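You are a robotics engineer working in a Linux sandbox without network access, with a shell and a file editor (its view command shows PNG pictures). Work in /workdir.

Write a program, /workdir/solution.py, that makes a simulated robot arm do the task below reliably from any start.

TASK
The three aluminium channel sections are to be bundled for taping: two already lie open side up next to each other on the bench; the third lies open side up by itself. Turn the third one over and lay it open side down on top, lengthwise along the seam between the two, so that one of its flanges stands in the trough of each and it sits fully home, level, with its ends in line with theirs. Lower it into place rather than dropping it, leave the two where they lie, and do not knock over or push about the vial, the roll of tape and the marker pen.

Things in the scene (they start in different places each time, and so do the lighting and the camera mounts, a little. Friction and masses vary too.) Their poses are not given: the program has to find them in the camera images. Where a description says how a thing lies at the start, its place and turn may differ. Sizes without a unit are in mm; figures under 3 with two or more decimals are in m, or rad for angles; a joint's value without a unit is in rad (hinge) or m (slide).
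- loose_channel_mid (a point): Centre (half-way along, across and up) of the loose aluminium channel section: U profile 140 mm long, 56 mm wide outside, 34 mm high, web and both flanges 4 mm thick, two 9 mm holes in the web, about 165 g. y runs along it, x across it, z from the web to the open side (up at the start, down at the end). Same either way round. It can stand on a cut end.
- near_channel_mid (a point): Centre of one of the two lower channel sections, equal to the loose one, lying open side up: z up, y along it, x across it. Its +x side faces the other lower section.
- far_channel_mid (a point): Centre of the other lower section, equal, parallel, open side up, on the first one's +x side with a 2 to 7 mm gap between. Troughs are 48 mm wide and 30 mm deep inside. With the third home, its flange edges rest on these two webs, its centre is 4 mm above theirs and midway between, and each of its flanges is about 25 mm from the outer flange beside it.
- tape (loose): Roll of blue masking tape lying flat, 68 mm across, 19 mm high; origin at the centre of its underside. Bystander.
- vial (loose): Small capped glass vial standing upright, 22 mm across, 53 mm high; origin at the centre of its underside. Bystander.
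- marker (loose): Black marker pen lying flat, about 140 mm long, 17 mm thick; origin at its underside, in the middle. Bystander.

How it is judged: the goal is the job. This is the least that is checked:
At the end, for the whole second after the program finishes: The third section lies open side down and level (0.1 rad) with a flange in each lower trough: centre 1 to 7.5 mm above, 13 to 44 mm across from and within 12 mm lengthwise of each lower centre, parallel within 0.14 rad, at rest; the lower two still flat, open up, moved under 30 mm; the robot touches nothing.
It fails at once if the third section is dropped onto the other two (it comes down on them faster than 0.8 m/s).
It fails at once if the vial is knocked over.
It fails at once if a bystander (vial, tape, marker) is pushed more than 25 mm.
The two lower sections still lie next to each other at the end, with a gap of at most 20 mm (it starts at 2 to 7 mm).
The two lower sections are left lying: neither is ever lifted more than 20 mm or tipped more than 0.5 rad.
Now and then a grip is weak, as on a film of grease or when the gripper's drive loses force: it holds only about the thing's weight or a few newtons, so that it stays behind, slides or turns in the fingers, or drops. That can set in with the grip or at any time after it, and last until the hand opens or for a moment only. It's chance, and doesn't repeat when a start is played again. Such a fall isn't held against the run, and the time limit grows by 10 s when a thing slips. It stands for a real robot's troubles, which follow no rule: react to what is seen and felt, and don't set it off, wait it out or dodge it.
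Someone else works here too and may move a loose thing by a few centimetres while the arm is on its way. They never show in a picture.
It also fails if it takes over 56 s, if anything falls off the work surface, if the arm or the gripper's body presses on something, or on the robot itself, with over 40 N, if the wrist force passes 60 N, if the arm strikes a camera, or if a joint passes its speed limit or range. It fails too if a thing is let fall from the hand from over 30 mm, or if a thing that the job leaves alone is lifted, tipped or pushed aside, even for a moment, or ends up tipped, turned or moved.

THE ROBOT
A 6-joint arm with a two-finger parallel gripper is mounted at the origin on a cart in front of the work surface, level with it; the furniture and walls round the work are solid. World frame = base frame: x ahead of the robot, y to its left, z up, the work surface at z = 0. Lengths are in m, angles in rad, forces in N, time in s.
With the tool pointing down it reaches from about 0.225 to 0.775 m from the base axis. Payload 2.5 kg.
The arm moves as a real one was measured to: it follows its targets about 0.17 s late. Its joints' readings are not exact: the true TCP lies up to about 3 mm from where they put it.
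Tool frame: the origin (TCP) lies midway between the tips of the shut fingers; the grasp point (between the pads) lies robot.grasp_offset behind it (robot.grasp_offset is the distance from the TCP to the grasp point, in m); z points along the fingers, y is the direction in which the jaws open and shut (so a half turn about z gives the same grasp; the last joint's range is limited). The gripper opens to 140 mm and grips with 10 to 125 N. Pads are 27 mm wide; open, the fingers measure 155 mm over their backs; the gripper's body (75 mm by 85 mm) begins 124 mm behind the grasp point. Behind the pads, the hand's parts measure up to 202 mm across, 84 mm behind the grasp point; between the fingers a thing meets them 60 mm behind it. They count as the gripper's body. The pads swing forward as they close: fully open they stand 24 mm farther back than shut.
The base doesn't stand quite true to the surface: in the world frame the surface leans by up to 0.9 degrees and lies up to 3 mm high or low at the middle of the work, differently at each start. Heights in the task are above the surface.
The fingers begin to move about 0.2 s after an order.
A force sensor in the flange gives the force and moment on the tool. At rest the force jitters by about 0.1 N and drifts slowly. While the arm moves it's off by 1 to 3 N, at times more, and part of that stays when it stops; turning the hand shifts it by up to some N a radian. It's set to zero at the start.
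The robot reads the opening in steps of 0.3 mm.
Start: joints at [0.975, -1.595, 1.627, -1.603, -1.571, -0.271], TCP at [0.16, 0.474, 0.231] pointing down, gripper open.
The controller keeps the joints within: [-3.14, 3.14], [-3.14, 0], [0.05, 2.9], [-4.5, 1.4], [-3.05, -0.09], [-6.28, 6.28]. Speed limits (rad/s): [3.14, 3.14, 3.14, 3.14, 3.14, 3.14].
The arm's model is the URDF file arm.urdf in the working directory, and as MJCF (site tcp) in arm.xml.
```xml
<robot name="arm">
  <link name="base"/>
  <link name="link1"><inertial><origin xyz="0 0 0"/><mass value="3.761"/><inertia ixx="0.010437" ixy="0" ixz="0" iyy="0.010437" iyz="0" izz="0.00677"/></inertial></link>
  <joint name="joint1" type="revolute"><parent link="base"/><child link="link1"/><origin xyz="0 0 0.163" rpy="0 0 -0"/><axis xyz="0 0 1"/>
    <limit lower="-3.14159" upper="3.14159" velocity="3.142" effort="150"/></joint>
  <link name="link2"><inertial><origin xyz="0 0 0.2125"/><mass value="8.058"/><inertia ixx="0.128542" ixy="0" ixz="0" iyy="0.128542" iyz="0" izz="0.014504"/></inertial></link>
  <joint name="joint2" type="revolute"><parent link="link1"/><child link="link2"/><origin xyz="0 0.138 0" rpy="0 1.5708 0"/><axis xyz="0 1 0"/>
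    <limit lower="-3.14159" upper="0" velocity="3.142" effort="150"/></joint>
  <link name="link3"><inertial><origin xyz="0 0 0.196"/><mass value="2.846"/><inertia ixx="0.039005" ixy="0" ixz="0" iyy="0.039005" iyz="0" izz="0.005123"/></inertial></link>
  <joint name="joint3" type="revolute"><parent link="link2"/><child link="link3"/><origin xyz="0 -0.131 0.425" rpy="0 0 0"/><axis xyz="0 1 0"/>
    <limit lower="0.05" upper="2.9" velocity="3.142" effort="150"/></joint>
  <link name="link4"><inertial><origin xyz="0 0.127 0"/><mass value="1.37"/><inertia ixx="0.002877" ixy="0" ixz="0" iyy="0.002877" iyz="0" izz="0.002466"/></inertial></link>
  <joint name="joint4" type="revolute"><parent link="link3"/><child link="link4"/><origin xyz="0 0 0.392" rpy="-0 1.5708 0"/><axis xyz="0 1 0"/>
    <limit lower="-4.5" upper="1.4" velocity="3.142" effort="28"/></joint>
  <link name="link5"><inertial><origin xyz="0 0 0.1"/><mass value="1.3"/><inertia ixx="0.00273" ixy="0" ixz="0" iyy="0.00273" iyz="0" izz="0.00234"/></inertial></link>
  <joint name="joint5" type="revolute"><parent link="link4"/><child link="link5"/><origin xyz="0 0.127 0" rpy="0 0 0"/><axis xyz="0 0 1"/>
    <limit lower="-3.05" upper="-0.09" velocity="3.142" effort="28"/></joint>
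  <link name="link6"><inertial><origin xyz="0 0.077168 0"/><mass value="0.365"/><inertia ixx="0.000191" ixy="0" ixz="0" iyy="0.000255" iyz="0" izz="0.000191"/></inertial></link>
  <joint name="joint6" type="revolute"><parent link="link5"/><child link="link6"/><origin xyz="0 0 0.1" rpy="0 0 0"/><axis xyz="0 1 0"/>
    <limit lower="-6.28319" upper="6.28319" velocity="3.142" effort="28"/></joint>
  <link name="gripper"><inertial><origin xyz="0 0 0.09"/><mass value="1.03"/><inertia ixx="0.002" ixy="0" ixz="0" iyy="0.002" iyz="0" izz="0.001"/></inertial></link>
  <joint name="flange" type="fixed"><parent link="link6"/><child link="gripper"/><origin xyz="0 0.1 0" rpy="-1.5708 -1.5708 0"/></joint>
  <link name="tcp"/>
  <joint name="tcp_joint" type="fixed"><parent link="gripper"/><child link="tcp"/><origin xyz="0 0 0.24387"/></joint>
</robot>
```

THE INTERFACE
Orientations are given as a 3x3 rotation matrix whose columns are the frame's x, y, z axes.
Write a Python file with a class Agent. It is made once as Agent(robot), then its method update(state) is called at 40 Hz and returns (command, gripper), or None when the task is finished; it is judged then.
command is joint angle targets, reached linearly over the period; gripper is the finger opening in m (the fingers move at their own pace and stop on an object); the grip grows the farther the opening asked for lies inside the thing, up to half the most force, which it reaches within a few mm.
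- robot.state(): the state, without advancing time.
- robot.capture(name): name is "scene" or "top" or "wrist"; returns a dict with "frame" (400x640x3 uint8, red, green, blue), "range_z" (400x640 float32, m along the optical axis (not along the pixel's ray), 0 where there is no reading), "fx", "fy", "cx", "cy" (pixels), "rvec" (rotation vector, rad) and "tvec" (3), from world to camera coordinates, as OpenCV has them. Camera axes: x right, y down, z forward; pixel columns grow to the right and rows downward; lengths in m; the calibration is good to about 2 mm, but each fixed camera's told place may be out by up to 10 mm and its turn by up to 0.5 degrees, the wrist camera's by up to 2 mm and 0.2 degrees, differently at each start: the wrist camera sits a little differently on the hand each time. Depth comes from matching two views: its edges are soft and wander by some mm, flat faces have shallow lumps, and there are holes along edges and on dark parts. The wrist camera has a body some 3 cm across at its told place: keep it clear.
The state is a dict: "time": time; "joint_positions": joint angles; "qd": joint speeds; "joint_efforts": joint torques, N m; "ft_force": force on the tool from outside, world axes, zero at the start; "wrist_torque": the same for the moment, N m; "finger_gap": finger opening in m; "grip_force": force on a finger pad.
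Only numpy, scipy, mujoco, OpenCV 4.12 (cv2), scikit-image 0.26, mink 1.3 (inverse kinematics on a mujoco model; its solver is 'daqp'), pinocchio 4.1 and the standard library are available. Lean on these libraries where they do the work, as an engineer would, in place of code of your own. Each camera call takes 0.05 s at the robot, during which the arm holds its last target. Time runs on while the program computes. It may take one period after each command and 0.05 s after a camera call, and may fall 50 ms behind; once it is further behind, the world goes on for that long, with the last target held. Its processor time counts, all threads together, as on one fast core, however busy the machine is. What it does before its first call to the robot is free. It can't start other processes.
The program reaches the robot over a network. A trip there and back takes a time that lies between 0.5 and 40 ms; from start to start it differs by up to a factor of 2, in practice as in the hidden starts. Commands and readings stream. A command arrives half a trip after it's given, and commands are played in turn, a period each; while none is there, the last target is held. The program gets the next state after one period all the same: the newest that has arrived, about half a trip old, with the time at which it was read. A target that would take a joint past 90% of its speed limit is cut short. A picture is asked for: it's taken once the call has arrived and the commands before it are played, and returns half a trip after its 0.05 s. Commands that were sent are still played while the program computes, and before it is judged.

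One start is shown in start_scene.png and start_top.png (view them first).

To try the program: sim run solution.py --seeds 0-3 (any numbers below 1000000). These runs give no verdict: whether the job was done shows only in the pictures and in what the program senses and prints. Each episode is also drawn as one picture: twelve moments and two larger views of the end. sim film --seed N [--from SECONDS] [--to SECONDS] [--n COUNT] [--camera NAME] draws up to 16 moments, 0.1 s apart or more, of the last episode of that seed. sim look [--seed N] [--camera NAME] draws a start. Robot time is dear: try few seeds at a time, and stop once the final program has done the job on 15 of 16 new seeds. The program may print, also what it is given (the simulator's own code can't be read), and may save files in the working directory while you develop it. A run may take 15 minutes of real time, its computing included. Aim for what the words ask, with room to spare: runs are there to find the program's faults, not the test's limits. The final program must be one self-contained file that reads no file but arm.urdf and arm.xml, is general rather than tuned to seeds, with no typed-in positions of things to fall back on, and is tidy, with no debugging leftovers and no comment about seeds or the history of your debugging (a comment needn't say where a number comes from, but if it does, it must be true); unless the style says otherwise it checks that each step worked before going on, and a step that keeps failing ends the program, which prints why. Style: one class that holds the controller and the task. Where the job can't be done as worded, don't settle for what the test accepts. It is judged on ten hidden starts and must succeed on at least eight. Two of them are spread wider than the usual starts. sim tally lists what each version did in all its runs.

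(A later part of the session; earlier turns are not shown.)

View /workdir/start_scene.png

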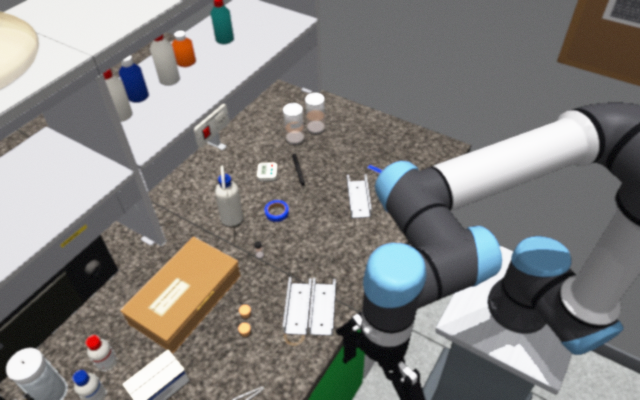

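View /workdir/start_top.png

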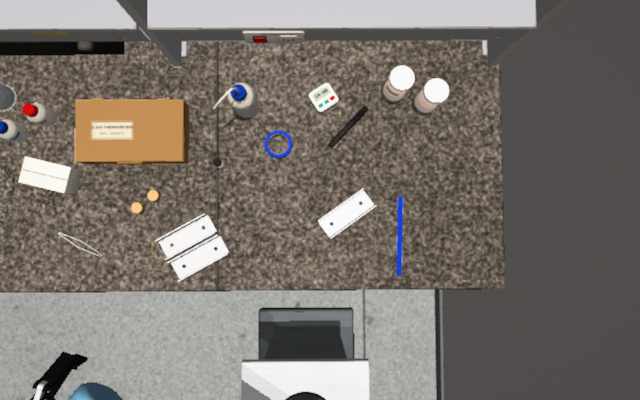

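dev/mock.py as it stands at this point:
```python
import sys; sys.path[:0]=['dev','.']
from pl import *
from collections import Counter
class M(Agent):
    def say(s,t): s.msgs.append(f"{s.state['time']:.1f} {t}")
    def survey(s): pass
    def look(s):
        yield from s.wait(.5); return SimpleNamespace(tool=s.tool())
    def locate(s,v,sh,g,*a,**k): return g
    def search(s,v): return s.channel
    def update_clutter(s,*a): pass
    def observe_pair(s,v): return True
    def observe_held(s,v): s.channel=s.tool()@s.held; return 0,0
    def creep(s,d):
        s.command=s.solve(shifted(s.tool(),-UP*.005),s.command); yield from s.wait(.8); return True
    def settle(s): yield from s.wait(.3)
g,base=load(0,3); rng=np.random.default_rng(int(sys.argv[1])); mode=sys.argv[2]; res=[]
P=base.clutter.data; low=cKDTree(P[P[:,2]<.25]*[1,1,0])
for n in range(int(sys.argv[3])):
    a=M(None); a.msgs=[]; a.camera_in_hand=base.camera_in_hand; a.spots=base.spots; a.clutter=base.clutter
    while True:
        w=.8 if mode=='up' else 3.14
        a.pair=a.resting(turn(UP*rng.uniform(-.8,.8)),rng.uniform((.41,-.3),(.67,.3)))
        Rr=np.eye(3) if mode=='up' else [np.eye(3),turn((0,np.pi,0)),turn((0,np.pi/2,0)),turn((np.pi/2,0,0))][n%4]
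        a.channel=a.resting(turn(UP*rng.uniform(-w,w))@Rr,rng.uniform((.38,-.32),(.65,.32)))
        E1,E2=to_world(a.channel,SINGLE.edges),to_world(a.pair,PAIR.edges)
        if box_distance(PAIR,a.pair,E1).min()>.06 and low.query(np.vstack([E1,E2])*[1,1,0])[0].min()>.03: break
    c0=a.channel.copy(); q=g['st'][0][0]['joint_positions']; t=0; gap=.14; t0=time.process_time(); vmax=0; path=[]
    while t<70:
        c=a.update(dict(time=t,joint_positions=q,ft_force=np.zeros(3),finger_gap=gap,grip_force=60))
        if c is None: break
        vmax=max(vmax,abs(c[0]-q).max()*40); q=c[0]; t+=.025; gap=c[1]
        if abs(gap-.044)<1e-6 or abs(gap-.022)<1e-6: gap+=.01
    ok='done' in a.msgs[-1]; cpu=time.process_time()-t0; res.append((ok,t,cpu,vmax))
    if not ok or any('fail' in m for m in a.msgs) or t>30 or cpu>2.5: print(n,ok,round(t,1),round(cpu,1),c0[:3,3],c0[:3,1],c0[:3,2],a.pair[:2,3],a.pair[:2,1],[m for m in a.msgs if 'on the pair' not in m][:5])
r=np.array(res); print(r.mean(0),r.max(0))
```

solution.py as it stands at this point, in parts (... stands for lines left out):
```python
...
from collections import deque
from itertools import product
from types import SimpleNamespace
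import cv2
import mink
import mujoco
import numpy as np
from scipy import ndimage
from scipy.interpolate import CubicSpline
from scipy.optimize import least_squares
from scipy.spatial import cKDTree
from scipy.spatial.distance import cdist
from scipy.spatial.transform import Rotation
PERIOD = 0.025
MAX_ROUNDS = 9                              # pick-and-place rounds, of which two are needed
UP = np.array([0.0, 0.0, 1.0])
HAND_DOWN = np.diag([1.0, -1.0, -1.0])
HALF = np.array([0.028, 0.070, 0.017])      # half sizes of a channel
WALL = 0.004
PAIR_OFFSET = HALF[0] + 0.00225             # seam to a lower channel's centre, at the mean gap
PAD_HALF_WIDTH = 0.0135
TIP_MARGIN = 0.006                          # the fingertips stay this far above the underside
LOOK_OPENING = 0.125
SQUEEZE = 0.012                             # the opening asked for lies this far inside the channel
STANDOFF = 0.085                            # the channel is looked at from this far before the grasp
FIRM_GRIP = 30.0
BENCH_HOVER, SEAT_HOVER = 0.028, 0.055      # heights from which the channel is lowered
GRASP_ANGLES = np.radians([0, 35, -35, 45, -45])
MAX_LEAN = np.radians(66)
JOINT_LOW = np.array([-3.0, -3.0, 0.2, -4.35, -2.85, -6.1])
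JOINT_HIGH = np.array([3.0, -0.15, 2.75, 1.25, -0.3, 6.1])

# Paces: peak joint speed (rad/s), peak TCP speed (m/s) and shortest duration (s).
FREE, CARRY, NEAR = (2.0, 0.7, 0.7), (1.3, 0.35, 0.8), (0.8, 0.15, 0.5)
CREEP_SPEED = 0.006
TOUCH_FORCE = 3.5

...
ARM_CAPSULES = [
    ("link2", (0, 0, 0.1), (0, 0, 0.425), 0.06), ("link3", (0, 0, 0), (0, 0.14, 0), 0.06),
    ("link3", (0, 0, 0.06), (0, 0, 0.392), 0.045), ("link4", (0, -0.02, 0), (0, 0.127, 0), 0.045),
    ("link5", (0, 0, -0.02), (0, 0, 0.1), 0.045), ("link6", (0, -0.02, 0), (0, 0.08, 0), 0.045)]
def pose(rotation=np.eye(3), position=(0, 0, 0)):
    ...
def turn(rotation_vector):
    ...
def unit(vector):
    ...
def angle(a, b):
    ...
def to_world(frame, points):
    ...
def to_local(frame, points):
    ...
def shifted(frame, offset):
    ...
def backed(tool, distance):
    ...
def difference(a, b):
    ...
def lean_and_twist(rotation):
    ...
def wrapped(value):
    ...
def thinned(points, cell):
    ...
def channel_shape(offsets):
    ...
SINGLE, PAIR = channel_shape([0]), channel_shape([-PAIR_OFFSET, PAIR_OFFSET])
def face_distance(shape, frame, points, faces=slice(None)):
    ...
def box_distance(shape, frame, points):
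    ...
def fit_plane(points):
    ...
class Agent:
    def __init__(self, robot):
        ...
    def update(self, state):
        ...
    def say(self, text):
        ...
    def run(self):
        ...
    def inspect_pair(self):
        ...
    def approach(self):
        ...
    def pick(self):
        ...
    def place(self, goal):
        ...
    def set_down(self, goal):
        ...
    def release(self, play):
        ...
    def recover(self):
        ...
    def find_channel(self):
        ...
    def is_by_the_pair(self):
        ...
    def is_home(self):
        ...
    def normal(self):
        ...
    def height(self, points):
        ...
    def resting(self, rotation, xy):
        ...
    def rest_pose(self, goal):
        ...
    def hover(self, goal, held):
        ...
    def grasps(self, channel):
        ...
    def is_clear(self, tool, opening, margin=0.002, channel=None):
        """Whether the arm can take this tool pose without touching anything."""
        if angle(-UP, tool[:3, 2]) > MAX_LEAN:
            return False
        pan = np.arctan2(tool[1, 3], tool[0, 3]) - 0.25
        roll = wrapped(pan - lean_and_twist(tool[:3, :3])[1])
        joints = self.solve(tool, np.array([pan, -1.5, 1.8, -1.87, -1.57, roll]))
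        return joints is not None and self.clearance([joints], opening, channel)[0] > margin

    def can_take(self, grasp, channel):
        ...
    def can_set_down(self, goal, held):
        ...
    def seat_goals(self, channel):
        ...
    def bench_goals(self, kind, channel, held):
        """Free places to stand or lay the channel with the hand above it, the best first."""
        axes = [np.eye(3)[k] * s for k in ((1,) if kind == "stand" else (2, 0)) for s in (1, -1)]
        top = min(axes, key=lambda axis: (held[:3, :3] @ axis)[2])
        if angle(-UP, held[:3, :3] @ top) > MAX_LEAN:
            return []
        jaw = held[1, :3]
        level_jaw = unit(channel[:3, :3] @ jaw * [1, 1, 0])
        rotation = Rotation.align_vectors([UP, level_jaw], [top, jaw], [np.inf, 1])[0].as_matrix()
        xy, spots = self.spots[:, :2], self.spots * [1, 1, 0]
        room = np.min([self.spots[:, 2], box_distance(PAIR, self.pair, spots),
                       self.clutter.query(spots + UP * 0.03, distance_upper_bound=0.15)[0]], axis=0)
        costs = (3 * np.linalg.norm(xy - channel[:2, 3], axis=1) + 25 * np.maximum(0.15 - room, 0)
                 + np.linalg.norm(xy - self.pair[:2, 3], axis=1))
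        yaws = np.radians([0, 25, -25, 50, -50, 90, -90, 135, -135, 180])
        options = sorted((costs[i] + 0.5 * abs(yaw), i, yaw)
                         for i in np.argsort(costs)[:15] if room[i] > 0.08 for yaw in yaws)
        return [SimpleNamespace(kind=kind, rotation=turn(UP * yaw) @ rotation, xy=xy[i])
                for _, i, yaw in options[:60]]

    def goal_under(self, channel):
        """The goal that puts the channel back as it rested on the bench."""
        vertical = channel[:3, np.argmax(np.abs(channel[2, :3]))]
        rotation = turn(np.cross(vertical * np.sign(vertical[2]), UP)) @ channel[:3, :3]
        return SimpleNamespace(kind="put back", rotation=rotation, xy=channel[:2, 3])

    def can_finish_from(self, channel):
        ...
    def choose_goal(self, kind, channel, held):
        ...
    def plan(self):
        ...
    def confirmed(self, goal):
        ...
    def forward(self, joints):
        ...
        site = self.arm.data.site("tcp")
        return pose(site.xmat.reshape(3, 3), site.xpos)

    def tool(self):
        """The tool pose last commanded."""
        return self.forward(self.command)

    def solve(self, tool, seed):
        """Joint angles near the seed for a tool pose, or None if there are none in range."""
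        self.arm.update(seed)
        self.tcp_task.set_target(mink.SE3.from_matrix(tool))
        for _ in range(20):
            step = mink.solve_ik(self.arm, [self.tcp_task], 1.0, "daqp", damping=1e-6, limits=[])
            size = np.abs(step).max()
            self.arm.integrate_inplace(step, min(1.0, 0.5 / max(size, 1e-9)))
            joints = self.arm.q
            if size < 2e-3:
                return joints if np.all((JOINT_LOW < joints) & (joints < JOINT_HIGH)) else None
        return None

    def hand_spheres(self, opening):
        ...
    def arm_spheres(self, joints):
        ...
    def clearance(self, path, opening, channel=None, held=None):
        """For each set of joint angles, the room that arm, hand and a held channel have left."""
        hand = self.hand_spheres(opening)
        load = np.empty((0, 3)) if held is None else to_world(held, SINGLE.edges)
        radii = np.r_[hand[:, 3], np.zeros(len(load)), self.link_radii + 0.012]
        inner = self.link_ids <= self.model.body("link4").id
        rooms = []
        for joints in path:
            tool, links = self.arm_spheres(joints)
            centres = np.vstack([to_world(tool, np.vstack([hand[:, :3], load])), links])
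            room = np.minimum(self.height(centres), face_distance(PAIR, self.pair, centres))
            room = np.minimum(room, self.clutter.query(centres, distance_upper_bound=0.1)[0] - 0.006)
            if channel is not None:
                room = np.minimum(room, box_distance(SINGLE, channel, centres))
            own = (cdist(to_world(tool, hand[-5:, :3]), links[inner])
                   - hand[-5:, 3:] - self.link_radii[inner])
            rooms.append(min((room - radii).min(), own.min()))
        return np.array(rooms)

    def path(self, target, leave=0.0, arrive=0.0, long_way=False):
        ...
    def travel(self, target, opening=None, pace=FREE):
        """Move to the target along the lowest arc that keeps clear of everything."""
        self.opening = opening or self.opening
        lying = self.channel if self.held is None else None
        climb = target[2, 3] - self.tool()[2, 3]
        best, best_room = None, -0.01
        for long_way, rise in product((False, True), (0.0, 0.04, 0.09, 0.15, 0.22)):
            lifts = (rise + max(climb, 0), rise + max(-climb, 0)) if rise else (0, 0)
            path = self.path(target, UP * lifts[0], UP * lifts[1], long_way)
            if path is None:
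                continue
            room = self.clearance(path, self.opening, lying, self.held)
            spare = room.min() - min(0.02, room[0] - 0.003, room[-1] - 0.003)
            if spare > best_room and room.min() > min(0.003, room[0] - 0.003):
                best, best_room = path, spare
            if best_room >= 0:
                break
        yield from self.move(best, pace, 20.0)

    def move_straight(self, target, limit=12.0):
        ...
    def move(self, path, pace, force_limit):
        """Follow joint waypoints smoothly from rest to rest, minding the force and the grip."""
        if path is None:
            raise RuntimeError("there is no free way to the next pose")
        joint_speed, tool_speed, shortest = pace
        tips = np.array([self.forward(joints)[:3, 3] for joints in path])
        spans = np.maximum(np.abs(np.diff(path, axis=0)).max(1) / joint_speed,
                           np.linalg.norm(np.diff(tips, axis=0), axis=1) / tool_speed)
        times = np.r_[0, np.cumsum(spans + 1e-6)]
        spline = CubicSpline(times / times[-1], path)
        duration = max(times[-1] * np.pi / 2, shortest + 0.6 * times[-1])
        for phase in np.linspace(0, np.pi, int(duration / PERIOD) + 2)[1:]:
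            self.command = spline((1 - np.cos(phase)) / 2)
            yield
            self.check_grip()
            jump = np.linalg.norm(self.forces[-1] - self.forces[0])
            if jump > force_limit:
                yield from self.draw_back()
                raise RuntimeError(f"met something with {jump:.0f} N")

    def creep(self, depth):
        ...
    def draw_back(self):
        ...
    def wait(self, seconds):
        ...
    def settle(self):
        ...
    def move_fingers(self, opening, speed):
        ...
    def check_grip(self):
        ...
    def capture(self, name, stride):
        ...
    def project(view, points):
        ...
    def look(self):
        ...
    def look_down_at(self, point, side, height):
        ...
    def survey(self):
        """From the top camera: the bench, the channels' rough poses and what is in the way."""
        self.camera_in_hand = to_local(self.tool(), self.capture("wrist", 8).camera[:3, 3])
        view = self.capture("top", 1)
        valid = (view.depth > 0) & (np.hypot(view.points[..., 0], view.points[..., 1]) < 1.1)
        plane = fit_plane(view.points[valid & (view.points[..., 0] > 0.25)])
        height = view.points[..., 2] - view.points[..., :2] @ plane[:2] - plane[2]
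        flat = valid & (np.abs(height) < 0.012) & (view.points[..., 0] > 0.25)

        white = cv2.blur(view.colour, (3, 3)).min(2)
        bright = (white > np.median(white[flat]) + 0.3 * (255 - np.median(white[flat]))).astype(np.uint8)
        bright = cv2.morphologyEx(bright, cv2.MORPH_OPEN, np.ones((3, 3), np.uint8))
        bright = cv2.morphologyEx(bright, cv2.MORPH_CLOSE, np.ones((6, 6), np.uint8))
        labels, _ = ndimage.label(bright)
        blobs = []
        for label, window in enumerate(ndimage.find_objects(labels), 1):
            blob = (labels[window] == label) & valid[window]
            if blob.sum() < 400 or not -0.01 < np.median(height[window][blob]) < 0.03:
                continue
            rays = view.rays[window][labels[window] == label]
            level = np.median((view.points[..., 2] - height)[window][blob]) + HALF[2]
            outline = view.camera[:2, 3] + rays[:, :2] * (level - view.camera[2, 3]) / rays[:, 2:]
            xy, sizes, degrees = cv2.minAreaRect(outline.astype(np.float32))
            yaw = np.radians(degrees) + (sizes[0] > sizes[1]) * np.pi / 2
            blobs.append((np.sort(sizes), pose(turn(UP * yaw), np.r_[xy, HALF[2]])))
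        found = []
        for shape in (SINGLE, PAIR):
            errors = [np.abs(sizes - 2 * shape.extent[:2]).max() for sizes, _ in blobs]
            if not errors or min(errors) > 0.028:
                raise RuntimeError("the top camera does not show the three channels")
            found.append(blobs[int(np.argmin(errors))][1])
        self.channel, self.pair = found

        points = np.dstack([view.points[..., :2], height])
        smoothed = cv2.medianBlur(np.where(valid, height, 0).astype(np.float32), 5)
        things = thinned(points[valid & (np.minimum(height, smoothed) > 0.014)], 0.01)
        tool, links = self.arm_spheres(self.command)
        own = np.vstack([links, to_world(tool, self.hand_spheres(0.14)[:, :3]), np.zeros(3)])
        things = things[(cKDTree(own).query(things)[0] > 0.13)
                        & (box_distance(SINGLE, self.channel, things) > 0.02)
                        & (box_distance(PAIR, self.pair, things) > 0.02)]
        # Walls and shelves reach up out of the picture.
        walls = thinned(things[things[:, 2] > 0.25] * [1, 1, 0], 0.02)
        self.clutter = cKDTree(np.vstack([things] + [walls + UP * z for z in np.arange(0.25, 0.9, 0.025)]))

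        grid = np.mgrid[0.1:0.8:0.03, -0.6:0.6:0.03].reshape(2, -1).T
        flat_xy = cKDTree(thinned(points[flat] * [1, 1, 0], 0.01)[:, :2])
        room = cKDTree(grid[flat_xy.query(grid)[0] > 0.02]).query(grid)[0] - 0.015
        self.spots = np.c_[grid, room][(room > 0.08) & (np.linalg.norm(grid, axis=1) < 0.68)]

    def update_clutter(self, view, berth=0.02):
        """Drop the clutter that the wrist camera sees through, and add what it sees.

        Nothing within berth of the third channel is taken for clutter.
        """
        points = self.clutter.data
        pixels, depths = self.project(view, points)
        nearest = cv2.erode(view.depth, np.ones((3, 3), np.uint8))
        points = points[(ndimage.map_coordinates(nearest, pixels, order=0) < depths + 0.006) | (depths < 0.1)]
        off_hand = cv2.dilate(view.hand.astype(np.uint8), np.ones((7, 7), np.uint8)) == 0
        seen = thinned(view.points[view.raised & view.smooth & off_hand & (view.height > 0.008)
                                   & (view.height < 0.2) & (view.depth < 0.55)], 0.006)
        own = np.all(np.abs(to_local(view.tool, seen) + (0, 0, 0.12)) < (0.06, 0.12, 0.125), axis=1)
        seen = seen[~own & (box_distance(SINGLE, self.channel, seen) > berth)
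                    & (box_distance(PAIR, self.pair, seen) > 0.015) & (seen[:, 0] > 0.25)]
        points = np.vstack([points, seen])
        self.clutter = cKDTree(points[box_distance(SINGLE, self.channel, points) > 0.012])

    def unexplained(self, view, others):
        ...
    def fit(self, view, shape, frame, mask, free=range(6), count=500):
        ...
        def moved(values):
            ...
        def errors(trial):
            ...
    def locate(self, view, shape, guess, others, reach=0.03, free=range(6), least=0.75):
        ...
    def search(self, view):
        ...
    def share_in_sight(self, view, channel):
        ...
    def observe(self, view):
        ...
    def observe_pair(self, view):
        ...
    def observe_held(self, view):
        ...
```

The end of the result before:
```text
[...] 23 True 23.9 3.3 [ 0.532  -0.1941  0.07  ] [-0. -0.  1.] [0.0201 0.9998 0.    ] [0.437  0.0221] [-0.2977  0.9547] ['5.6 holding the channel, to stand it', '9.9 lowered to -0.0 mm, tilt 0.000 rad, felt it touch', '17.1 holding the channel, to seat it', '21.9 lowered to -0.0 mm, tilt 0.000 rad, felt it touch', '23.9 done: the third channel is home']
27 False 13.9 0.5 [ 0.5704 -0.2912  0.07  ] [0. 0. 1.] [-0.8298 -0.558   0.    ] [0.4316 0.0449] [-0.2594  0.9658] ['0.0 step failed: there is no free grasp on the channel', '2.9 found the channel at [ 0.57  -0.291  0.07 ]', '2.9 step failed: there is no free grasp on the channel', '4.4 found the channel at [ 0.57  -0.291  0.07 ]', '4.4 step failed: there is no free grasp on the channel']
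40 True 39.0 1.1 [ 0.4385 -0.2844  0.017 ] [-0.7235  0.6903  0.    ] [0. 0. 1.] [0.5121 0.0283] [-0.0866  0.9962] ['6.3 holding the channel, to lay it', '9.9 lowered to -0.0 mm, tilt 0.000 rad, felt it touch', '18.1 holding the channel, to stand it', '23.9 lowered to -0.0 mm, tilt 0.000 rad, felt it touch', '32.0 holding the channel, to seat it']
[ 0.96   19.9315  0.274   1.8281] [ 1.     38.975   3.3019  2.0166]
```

```bash
cd /workdir; cat > dev/ed.py <<'E'
s=open('solution.py').read()
def between(a,b,new):
    global s
    i=s.index(a); j=s.index(b,i); s=s[:i]+new+s[j:]
def rep(a,b):
    global s
    assert s.count(a)==1,(a,s.count(a)); s=s.replace(a,b)
def save(): open('solution.py','w').write(s)
E
python - <<'E'
exec(open('dev/ed.py').read())
between("        yaws = np.radians([0, 25","    def goal_under",'''        xy, spots, costs = xy[room > 0.08], spots[room > 0.08], costs[room > 0.08]
        options = []
        for yaw in np.radians([0, 25, -25, 50, -50, 90, -90, 135, -135, 180]):
            # The hand will lean to either side of the channel, so the wrist needs room on both.
            turned = turn(UP * yaw) @ rotation
            lean = 0.31 * np.cross(turned @ jaw, UP)
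            wrists = np.stack([spots + lean, spots - lean]) + UP * 0.27
            tight = (np.maximum(0.2 - self.clutter.query(wrists, distance_upper_bound=0.2)[0], 0)
                     + np.maximum(np.abs(np.linalg.norm(wrists[..., :2], axis=2) - 0.55) - 0.22, 0))
            options += zip(costs + 0.5 * abs(yaw) + 15 * tight.sum(0), xy, [turned] * len(xy))
        options.sort(key=lambda option: option[0])
        return [SimpleNamespace(kind=kind, rotation=turned, xy=spot) for _, spot, turned in options[:40]]

''')
rep("np.mgrid[0.1:0.8:0.03, -0.6:0.6:0.03]","np.mgrid[0.1:0.8:0.035, -0.6:0.6:0.045]")
rep("        points = points[(ndimage.map_coordinates(nearest, pixels, order=0) < depths + 0.006) | (depths < 0.1)]\n",
"""        gone = ndimage.map_coordinates(nearest, pixels, order=0) > depths + 0.006
        points = points[~(gone & (depths > 0.1) & (depths < 0.5) & (points[:, 2] < 0.19))]
""")
rep("self.link_radii + 0.012","self.link_radii + 0.02")
save()
E
export OMP_NUM_THREADS=1; python dev/mock.py 0 up 80 > a.txt & python dev/mock.py 1 up 80 > b.txt & python dev/mock.py 2 any 80 >c.txt; wait; cat a.txt b.txt; echo; cat c.txt
```

```text
[ 1.     24.5962  0.3171  1.9956] [ 1.     27.8     0.7407  2.0244]
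[ 1.     24.5078  0.2678  1.9942] [ 1.     26.925   0.5152  2.0267]

15 False 2.7 0.5 [ 0.4516 -0.3125  0.07  ] [-0.  0.  1.] [ 0.9944 -0.106   0.    ] [0.4998 0.1028] [-0.6867  0.7269] ['0.0 step failed: there is no free way to the next pose', '0.3 step failed: there is no free way to the next pose', '0.6 step failed: there is no free way to the next pose', '0.9 step failed: there is no free way to the next pose', '1.2 step failed: there is no free way to the next pose']
27 False 13.9 0.7 [ 0.5704 -0.2912  0.07  ] [0. 0. 1.] [-0.8298 -0.558   0.    ] [0.4316 0.0449] [-0.2594  0.9658] ['0.0 step failed: there is no free grasp on the channel', '2.9 found the channel at [ 0.57  -0.291  0.07 ]', '2.9 step failed: there is no free grasp on the channel', '4.4 found the channel at [ 0.57  -0.291  0.07 ]', '4.4 step failed: there is no free grasp on the channel']
62 False 24.7 0.3 [0.428 0.178 0.028] [-0.3289  0.9444  0.    ] [0.9444 0.3289 0.    ] [ 0.533  -0.1256] [0.3851 0.9229] ['5.6 holding the channel, to stand it', '10.1 lowered to -0.0 mm, tilt 0.000 rad, felt it touch', '13.8 step failed: there is no free way to the next pose', '15.3 step failed: there is no free way to the next pose', '16.8 step failed: there is no free way to the next pose']
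[ 0.9625 19.3647  0.2348  1.8753] [ 1.     29.525   0.6504  2.0268]
```

```bash
cd /workdir; sed -e 's/    def settle(s): yield/    def move(s,p,*k):\n        if p is None and not hasattr(s,"dbg"):\n            s.dbg=1; T=s.tg; print("from",s.tool()[:3,3],s.tool()[:3,2],s.command,"to",T[:3,3],T[:3,2],T[:3,0])\n            for lw in(0,1):\n                for r in(0,.09,.22):\n                    q=s.path(T,UP*r,UP*r,lw); print(lw,r,None if q is None else (s.clearance(q,s.opening,s.channel)*1000).round())\n        yield from super().move(p,*k)\n    def travel(s,t,*a,**k):\n        s.tg=t; yield from super().travel(t,*a,**k)\n    def settle(s): yield/' dev/mock.py > dev/mock2.py; OMP_NUM_THREADS=1 python dev/mock2.py 2 any 63 | cut -c1-220
```

```text
from [0.1596 0.4739 0.2312] [ 0. -0. -1.] [ 0.9747 -1.5945  1.6272 -1.6035 -1.5708 -0.2713] to [ 0.3856 -0.3054  0.1117] [ 0.8145 -0.0868 -0.5736] [ 0.5703 -0.0608  0.8192]
0 0 None
0 0.09 None
0 0.22 None
1 0 None
1 0.09 None
1 0.22 None
15 False 2.7 0.5 [ 0.4516 -0.3125  0.07  ] [-0.  0.  1.] [ 0.9944 -0.106   0.    ] [0.4998 0.1028] [-0.6867  0.7269] ['0.0 step failed: there is no free way to the next pose', '0.3 step failed: there is no free way to th
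27 False 13.9 0.6 [ 0.5704 -0.2912  0.07  ] [0. 0. 1.] [-0.8298 -0.558   0.    ] [0.4316 0.0449] [-0.2594  0.9658] ['0.0 step failed: there is no free grasp on the channel', '2.9 found the channel at [ 0.57  -0.291  0.07
from [0.4296 0.1457 0.1209] [ 0.6678  0.2325 -0.7071] [-0.3724 -2.2128  2.7478 -2.7557 -1.0933 -0.5439] to [0.4296 0.1457 0.1209] [ 0.6678  0.2325 -0.7071] [0.6678 0.2325 0.7071]
0 0 [45. 45. 45. 45. 45. 45.]
0 0.09 [45. 59. 68. 68. 59. 45.]
0 0.22 [45. 68. 68. 68. 68. 45.]
1 0 None
1 0.09 None
1 0.22 None
62 False 24.7 0.4 [0.428 0.178 0.028] [-0.3289  0.9444  0.    ] [0.9444 0.3289 0.    ] [ 0.533  -0.1256] [0.3851 0.9229] ['5.6 holding the channel, to stand it', '10.1 lowered to -0.0 mm, tilt 0.000 rad, felt it touch', 
[ 0.9524 19.5742  0.2189  1.8491] [ 1.     29.525   0.6256  2.0268]
```

```bash
cd /workdir; python - <<'E'
exec(open('dev/ed.py').read())
rep("JOINT_LOW = np.array([-3.0, -3.0, 0.2, -4.35, -2.85, -6.1])\nJOINT_HIGH = np.array([3.0, -0.15, 2.75, 1.25, -0.3, 6.1])",
"JOINT_LOW = np.array([-3.05, -3.05, 0.15, -4.4, -2.9, -6.15])\nJOINT_HIGH = np.array([3.05, -0.1, 2.8, 1.3, -0.25, 6.15])")
rep("-1.57, roll]))","-1.57, roll]), spare=0.15)")
rep("def solve(self, tool, seed):","def solve(self, tool, seed, spare=0.0):")
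rep("                return joints if np.all((JOINT_LOW < joints) & (joints < JOINT_HIGH)) else None",
"                inside = (JOINT_LOW + spare < joints) & (joints < JOINT_HIGH - spare)\n                return joints if inside.all() else None")
between("        for long_way, rise in product","            if path is None:\n                continue",'''        outward = unit((target[:3, 3] + self.tool()[:3, 3]) * [1, 1, 0])
        for long_way, bulge, rise in product((False, True), (0.0, 0.12), (0.0, 0.04, 0.09, 0.15, 0.22)):
            leave, arrive = (UP * (rise + max(c, 0)) * (rise > 0) + outward * bulge for c in (climb, -climb))
            path = self.path(target, leave, arrive, long_way)
''')
save()
E
sed -i 's/    def survey(s): pass/    def survey(s): s.clutter=base.clutter/; s/; a.clutter=base.clutter$//' dev/mock.py
export OMP_NUM_THREADS=1; python dev/mock.py 3 up 80 > a.txt & python dev/mock.py 4 any 80 > b.txt & python dev/mock.py 2 any 80 >c.txt; wait; cat a.txt b.txt c.txt | cut -c1-330
cat solution.py dev/tail.py > dev/rec.py; sim run dev/rec.py --seeds 1,4,6,7 | grep -v "fit \(0.9\|1.0\)"
```

```text
24 True 30.6 0.9 [ 0.3949 -0.2455  0.017 ] [0.6414 0.7672 0.    ] [0. 0. 1.] [ 0.5777 -0.2651] [0.4009 0.9161] ['8.7 holding the channel, to stand it', '13.2 lowered to -0.0 mm, tilt 0.000 rad, felt it touch', '22.8 holding the channel, to seat it', '28.7 lowered to -0.0 mm, tilt 0.000 rad, felt it touch', '30.6 done: the third 
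46 True 36.8 0.4 [ 0.3811 -0.244   0.017 ] [-0.698   0.7161  0.    ] [0. 0. 1.] [0.558  0.1059] [-0.0697  0.9976] ['6.7 holding the channel, to lay it', '10.5 lowered to -0.0 mm, tilt 0.000 rad, felt it touch', '17.1 holding the channel, to stand it', '22.5 lowered to -0.0 mm, tilt 0.000 rad, felt it touch', '30.0 holding the ch
[ 1.     26.4909  0.3347  1.9923] [ 1.     36.85    0.8945  2.0229]
44 True 30.2 0.4 [ 0.6145 -0.1772  0.017 ] [-0.3463 -0.9381  0.    ] [0. 0. 1.] [ 0.4108 -0.0981] [-0.7155  0.6986] ['8.9 holding the channel, to stand it', '13.6 lowered to -0.0 mm, tilt 0.000 rad, felt it touch', '20.7 holding the channel, to seat it', '28.3 lowered to -0.0 mm, tilt 0.000 rad, felt it touch', '30.2 done: the t
51 False 15.7 0.5 [ 0.4637 -0.2282  0.07  ] [-0.  0.  1.] [ 0.8783 -0.4781  0.    ] [ 0.6522 -0.2452] [-0.3244  0.9459] ['3.0 step failed: there is no free grasp on the channel', '4.7 found the channel at [ 0.464 -0.228  0.07 ]', '4.7 step failed: there is no free grasp on the channel', '6.2 found the channel at [ 0.464 -0.228  
[ 0.9875 21.6206  0.3562  1.9667] [ 1.     30.25    1.0973  2.0214]
24 False 18.2 1.1 [0.6033 0.2074 0.017 ] [-0.9999 -0.0136  0.    ] [0. 0. 1.] [ 0.6285 -0.1982] [-0.1123  0.9937] ['5.7 step failed: there is no free way to the next pose', '7.2 step failed: there is no free way to the next pose', '8.7 step failed: there is no free way to the next pose', '10.2 step failed: there is no free way t
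27 False 14.5 0.6 [ 0.5704 -0.2912  0.07  ] [0. 0. 1.] [-0.8298 -0.558   0.    ] [0.4316 0.0449] [-0.2594  0.9658] ['1.7 step failed: there is no free grasp on the channel', '3.5 found the channel at [ 0.57  -0.291  0.07 ]', '3.5 step failed: there is no free grasp on the channel', '5.0 found the channel at [ 0.57  -0.291  0.07 
43 False 70.0 2.2 [0.4842 0.1989 0.07  ] [-0.  0.  1.] [ 0.7563 -0.6542  0.    ] [ 0.4522 -0.183 ] [-0.267   0.9637] ['8.3 holding the channel, to seat it', '8.3 step failed: there is no free way to the next pose', '9.1 changing the goal: stand it', '12.8 lowered to -0.0 mm, tilt 0.000 rad, felt it touch', '19.2 holding the chan
[ 0.9625 22.0553  0.3312  1.9829] [ 1.    70.025  2.2    2.023]
seed 1: ran (26.49 s, 0.71 s of it while the program computed)
  peaks (forces smoothed over 0.04 s; joint_speed as a share of its limit): {'wrist_N': 9.13, 'joint_speed': 0.62}
  printed:
    [  7.2 s]   held moved [ 0.0011  0.0007 -0.0002] [ 0.002  0.01  -0.001] 62 N
    [  7.2 s] holding the channel, to stand it
    [  9.6 s]   held moved [-0.      0.0003  0.0004] [-0.003 -0.001  0.001] 62 N
    [ 11.4 s]   held moved [-0.0002  0.0014 -0.0001] [-0.002 -0.003 -0.005] 63 N
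    [ 11.4 s] lowered to +2.3 mm, tilt 0.005 rad, felt it touch
    [ 18.7 s]   held moved [ 0.0011 -0.0021 -0.    ] [ 0.002 -0.006  0.01 ] 63 N
    [ 18.7 s] holding the channel, to seat it
    [ 21.1 s]   held moved [0.0003 0.0001 0.    ] [0.001 0.006 0.003] 63 N
    [ 21.1 s]   pair moved [ 0.0003 -0.0017  0.001 ] 0.007
    [ 23.2 s]   held moved [-0.0001  0.      0.    ] [ 0.    -0.004 -0.001] 63 N
    [ 23.2 s] lowered to +0.6 mm, tilt 0.004 rad, felt it touch
    [ 25.1 s]   pair moved [ 0.0001 -0.0001  0.    ] 0.007
    [ 25.1 s] on the pair: +1.0 mm across, -0.4 mm along, 4.0 mm above, tilt 0.009 rad, skew 0.013 rad
    [ 25.1 s] done: the third channel is home
    saved ep 7
seed 4: ran (27.26 s, 0.54 s of it while the program computed)
  peaks (forces smoothed over 0.04 s; joint_speed as a share of its limit): {'wrist_N': 8.07, 'joint_speed': 0.61}
  printed:
    [  7.7 s]   held moved [-0.0002  0.0003 -0.0008] [-0.002 -0.002  0.008] 62 N
    [  7.7 s] holding the channel, to stand it
    [ 10.0 s]   held moved [0.0003 0.0004 0.0003] [-0.001 -0.001  0.001] 62 N
    [ 12.1 s]   held moved [-0.0003  0.0007 -0.0001] [0.002 0.    0.002] 63 N
    [ 12.1 s] lowered to +0.8 mm, tilt 0.003 rad, felt it touch
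    [ 19.3 s]   held moved [-0.0002 -0.0019  0.0003] [-0.002 -0.002  0.   ] 31 N
    [ 19.3 s] holding the channel, to seat it
    [ 21.7 s]   held moved [0.0003 0.0002 0.0022] [-0.027  0.001  0.001] 70 N
    [ 21.7 s]   pair moved [-0.0013  0.0025 -0.0005] 0.011
    [ 23.9 s]   held moved [ 0.0007  0.0003 -0.    ] [-0.     0.001  0.006] 71 N
    [ 23.9 s] lowered to -0.2 mm, tilt 0.001 rad, felt it touch
    [ 25.9 s]   pair moved [-0.0001 -0.0002  0.0002] 0.001
    [ 25.9 s] on the pair: +0.3 mm across, -0.4 mm along, 3.7 mm above, tilt 0.002 rad, skew 0.002 rad
    [ 25.9 s] done: the third channel is home
    saved ep 8
seed 6: ran (26.89 s, 0.5 s of it while the program computed)
  peaks (forces smoothed over 0.04 s; joint_speed as a share of its limit): {'wrist_N': 7.32, 'joint_speed': 0.62}
  printed:
    [  7.5 s]   held moved [ 0.0008  0.0001 -0.0009] [0.001 0.    0.002] 62 N
    [  7.5 s] holding the channel, to stand it
    [  9.9 s]   held moved [-0.0002 -0.001   0.0002] [-0.001 -0.     0.003] 62 N
    [ 11.9 s]   held moved [0.0001 0.0005 0.    ] [-0.003  0.003  0.003] 63 N
    [ 11.9 s] lowered to -0.1 mm, tilt 0.005 rad, felt it touch
    [ 19.0 s]   held moved [0.0009 0.0011 0.0005] [ 0.001 -0.    -0.002] 63 N
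    [ 19.0 s] holding the channel, to seat it
    [ 21.3 s]   held moved [ 0.0001 -0.0003  0.    ] [ 0.    -0.001 -0.005] 63 N
    [ 21.3 s]   pair moved [ 0.0006 -0.0001 -0.0012] 0.014
    [ 23.5 s]   held moved [-0.0001  0.      0.0001] [ 0.002 -0.     0.005] 63 N
    [ 23.5 s] lowered to +0.0 mm, tilt 0.001 rad, felt it touch
    [ 25.4 s]   pair moved [ 0.0002 -0.0003  0.0002] 0.003
    [ 25.4 s] on the pair: -0.3 mm across, +0.5 mm along, 3.9 mm above, tilt 0.001 rad, skew 0.002 rad
    [ 25.4 s] done: the third channel is home
    saved ep 6
seed 7: ran (34.31 s, 0.68 s of it while the program computed)
  peaks (forces smoothed over 0.04 s; joint_speed as a share of its limit): {'wrist_N': 10.92, 'joint_speed': 0.62}
  printed:
    [  7.6 s] step failed: the channel has left the fingers
    [ 10.6 s]   pair moved [-0.0035  0.0024  0.0006] 0.000
    [ 10.6 s] found the channel at [ 0.476 -0.14   0.016]
    [ 15.6 s]   held moved [-0.0002 -0.0005 -0.0004] [-0.002 -0.005  0.007] 62 N
    [ 15.6 s] holding the channel, to stand it
    [ 17.9 s]   held moved [-0.     -0.0016  0.0003] [ 0.001 -0.002 -0.003] 62 N
    [ 19.7 s]   held moved [ 0.0001  0.0003 -0.0001] [ 0.001  0.004 -0.001] 63 N
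    [ 19.7 s] lowered to +1.6 mm, tilt 0.000 rad, felt it touch
    [ 26.6 s]   held moved [0.0003 0.0027 0.0004] [-0.     0.001  0.005] 63 N
    [ 26.6 s] holding the channel, to seat it
    [ 28.8 s]   held moved [ 0.0001 -0.0005 -0.0001] [-0.001 -0.001 -0.008] 63 N
    [ 28.8 s]   pair moved [0.0031 0.0004 0.0001] 0.012
    [ 31.0 s]   held moved [ 0.0009 -0.0004 -0.    ] [ 0.002 -0.001  0.022] 64 N
    [ 31.0 s] lowered to +0.3 mm, tilt 0.002 rad, felt it touch
    [ 32.9 s]   pair moved [ 0.     -0.0003  0.    ] 0.015
    [ 32.9 s] on the pair: -0.7 mm across, +0.2 mm along, 4.0 mm above, tilt 0.013 rad, skew 0.016 rad
    [ 32.9 s] done: the third channel is home
    saved ep 9
seed 1 drawn, picture: /workdir/pics/film_11_1.png
seed 4 drawn, picture: /workdir/pics/film_11_4.png
seed 6 drawn, picture: /workdir/pics/film_11_6.png
seed 7 drawn, picture: /workdir/pics/film_11_7.png
4 run
```

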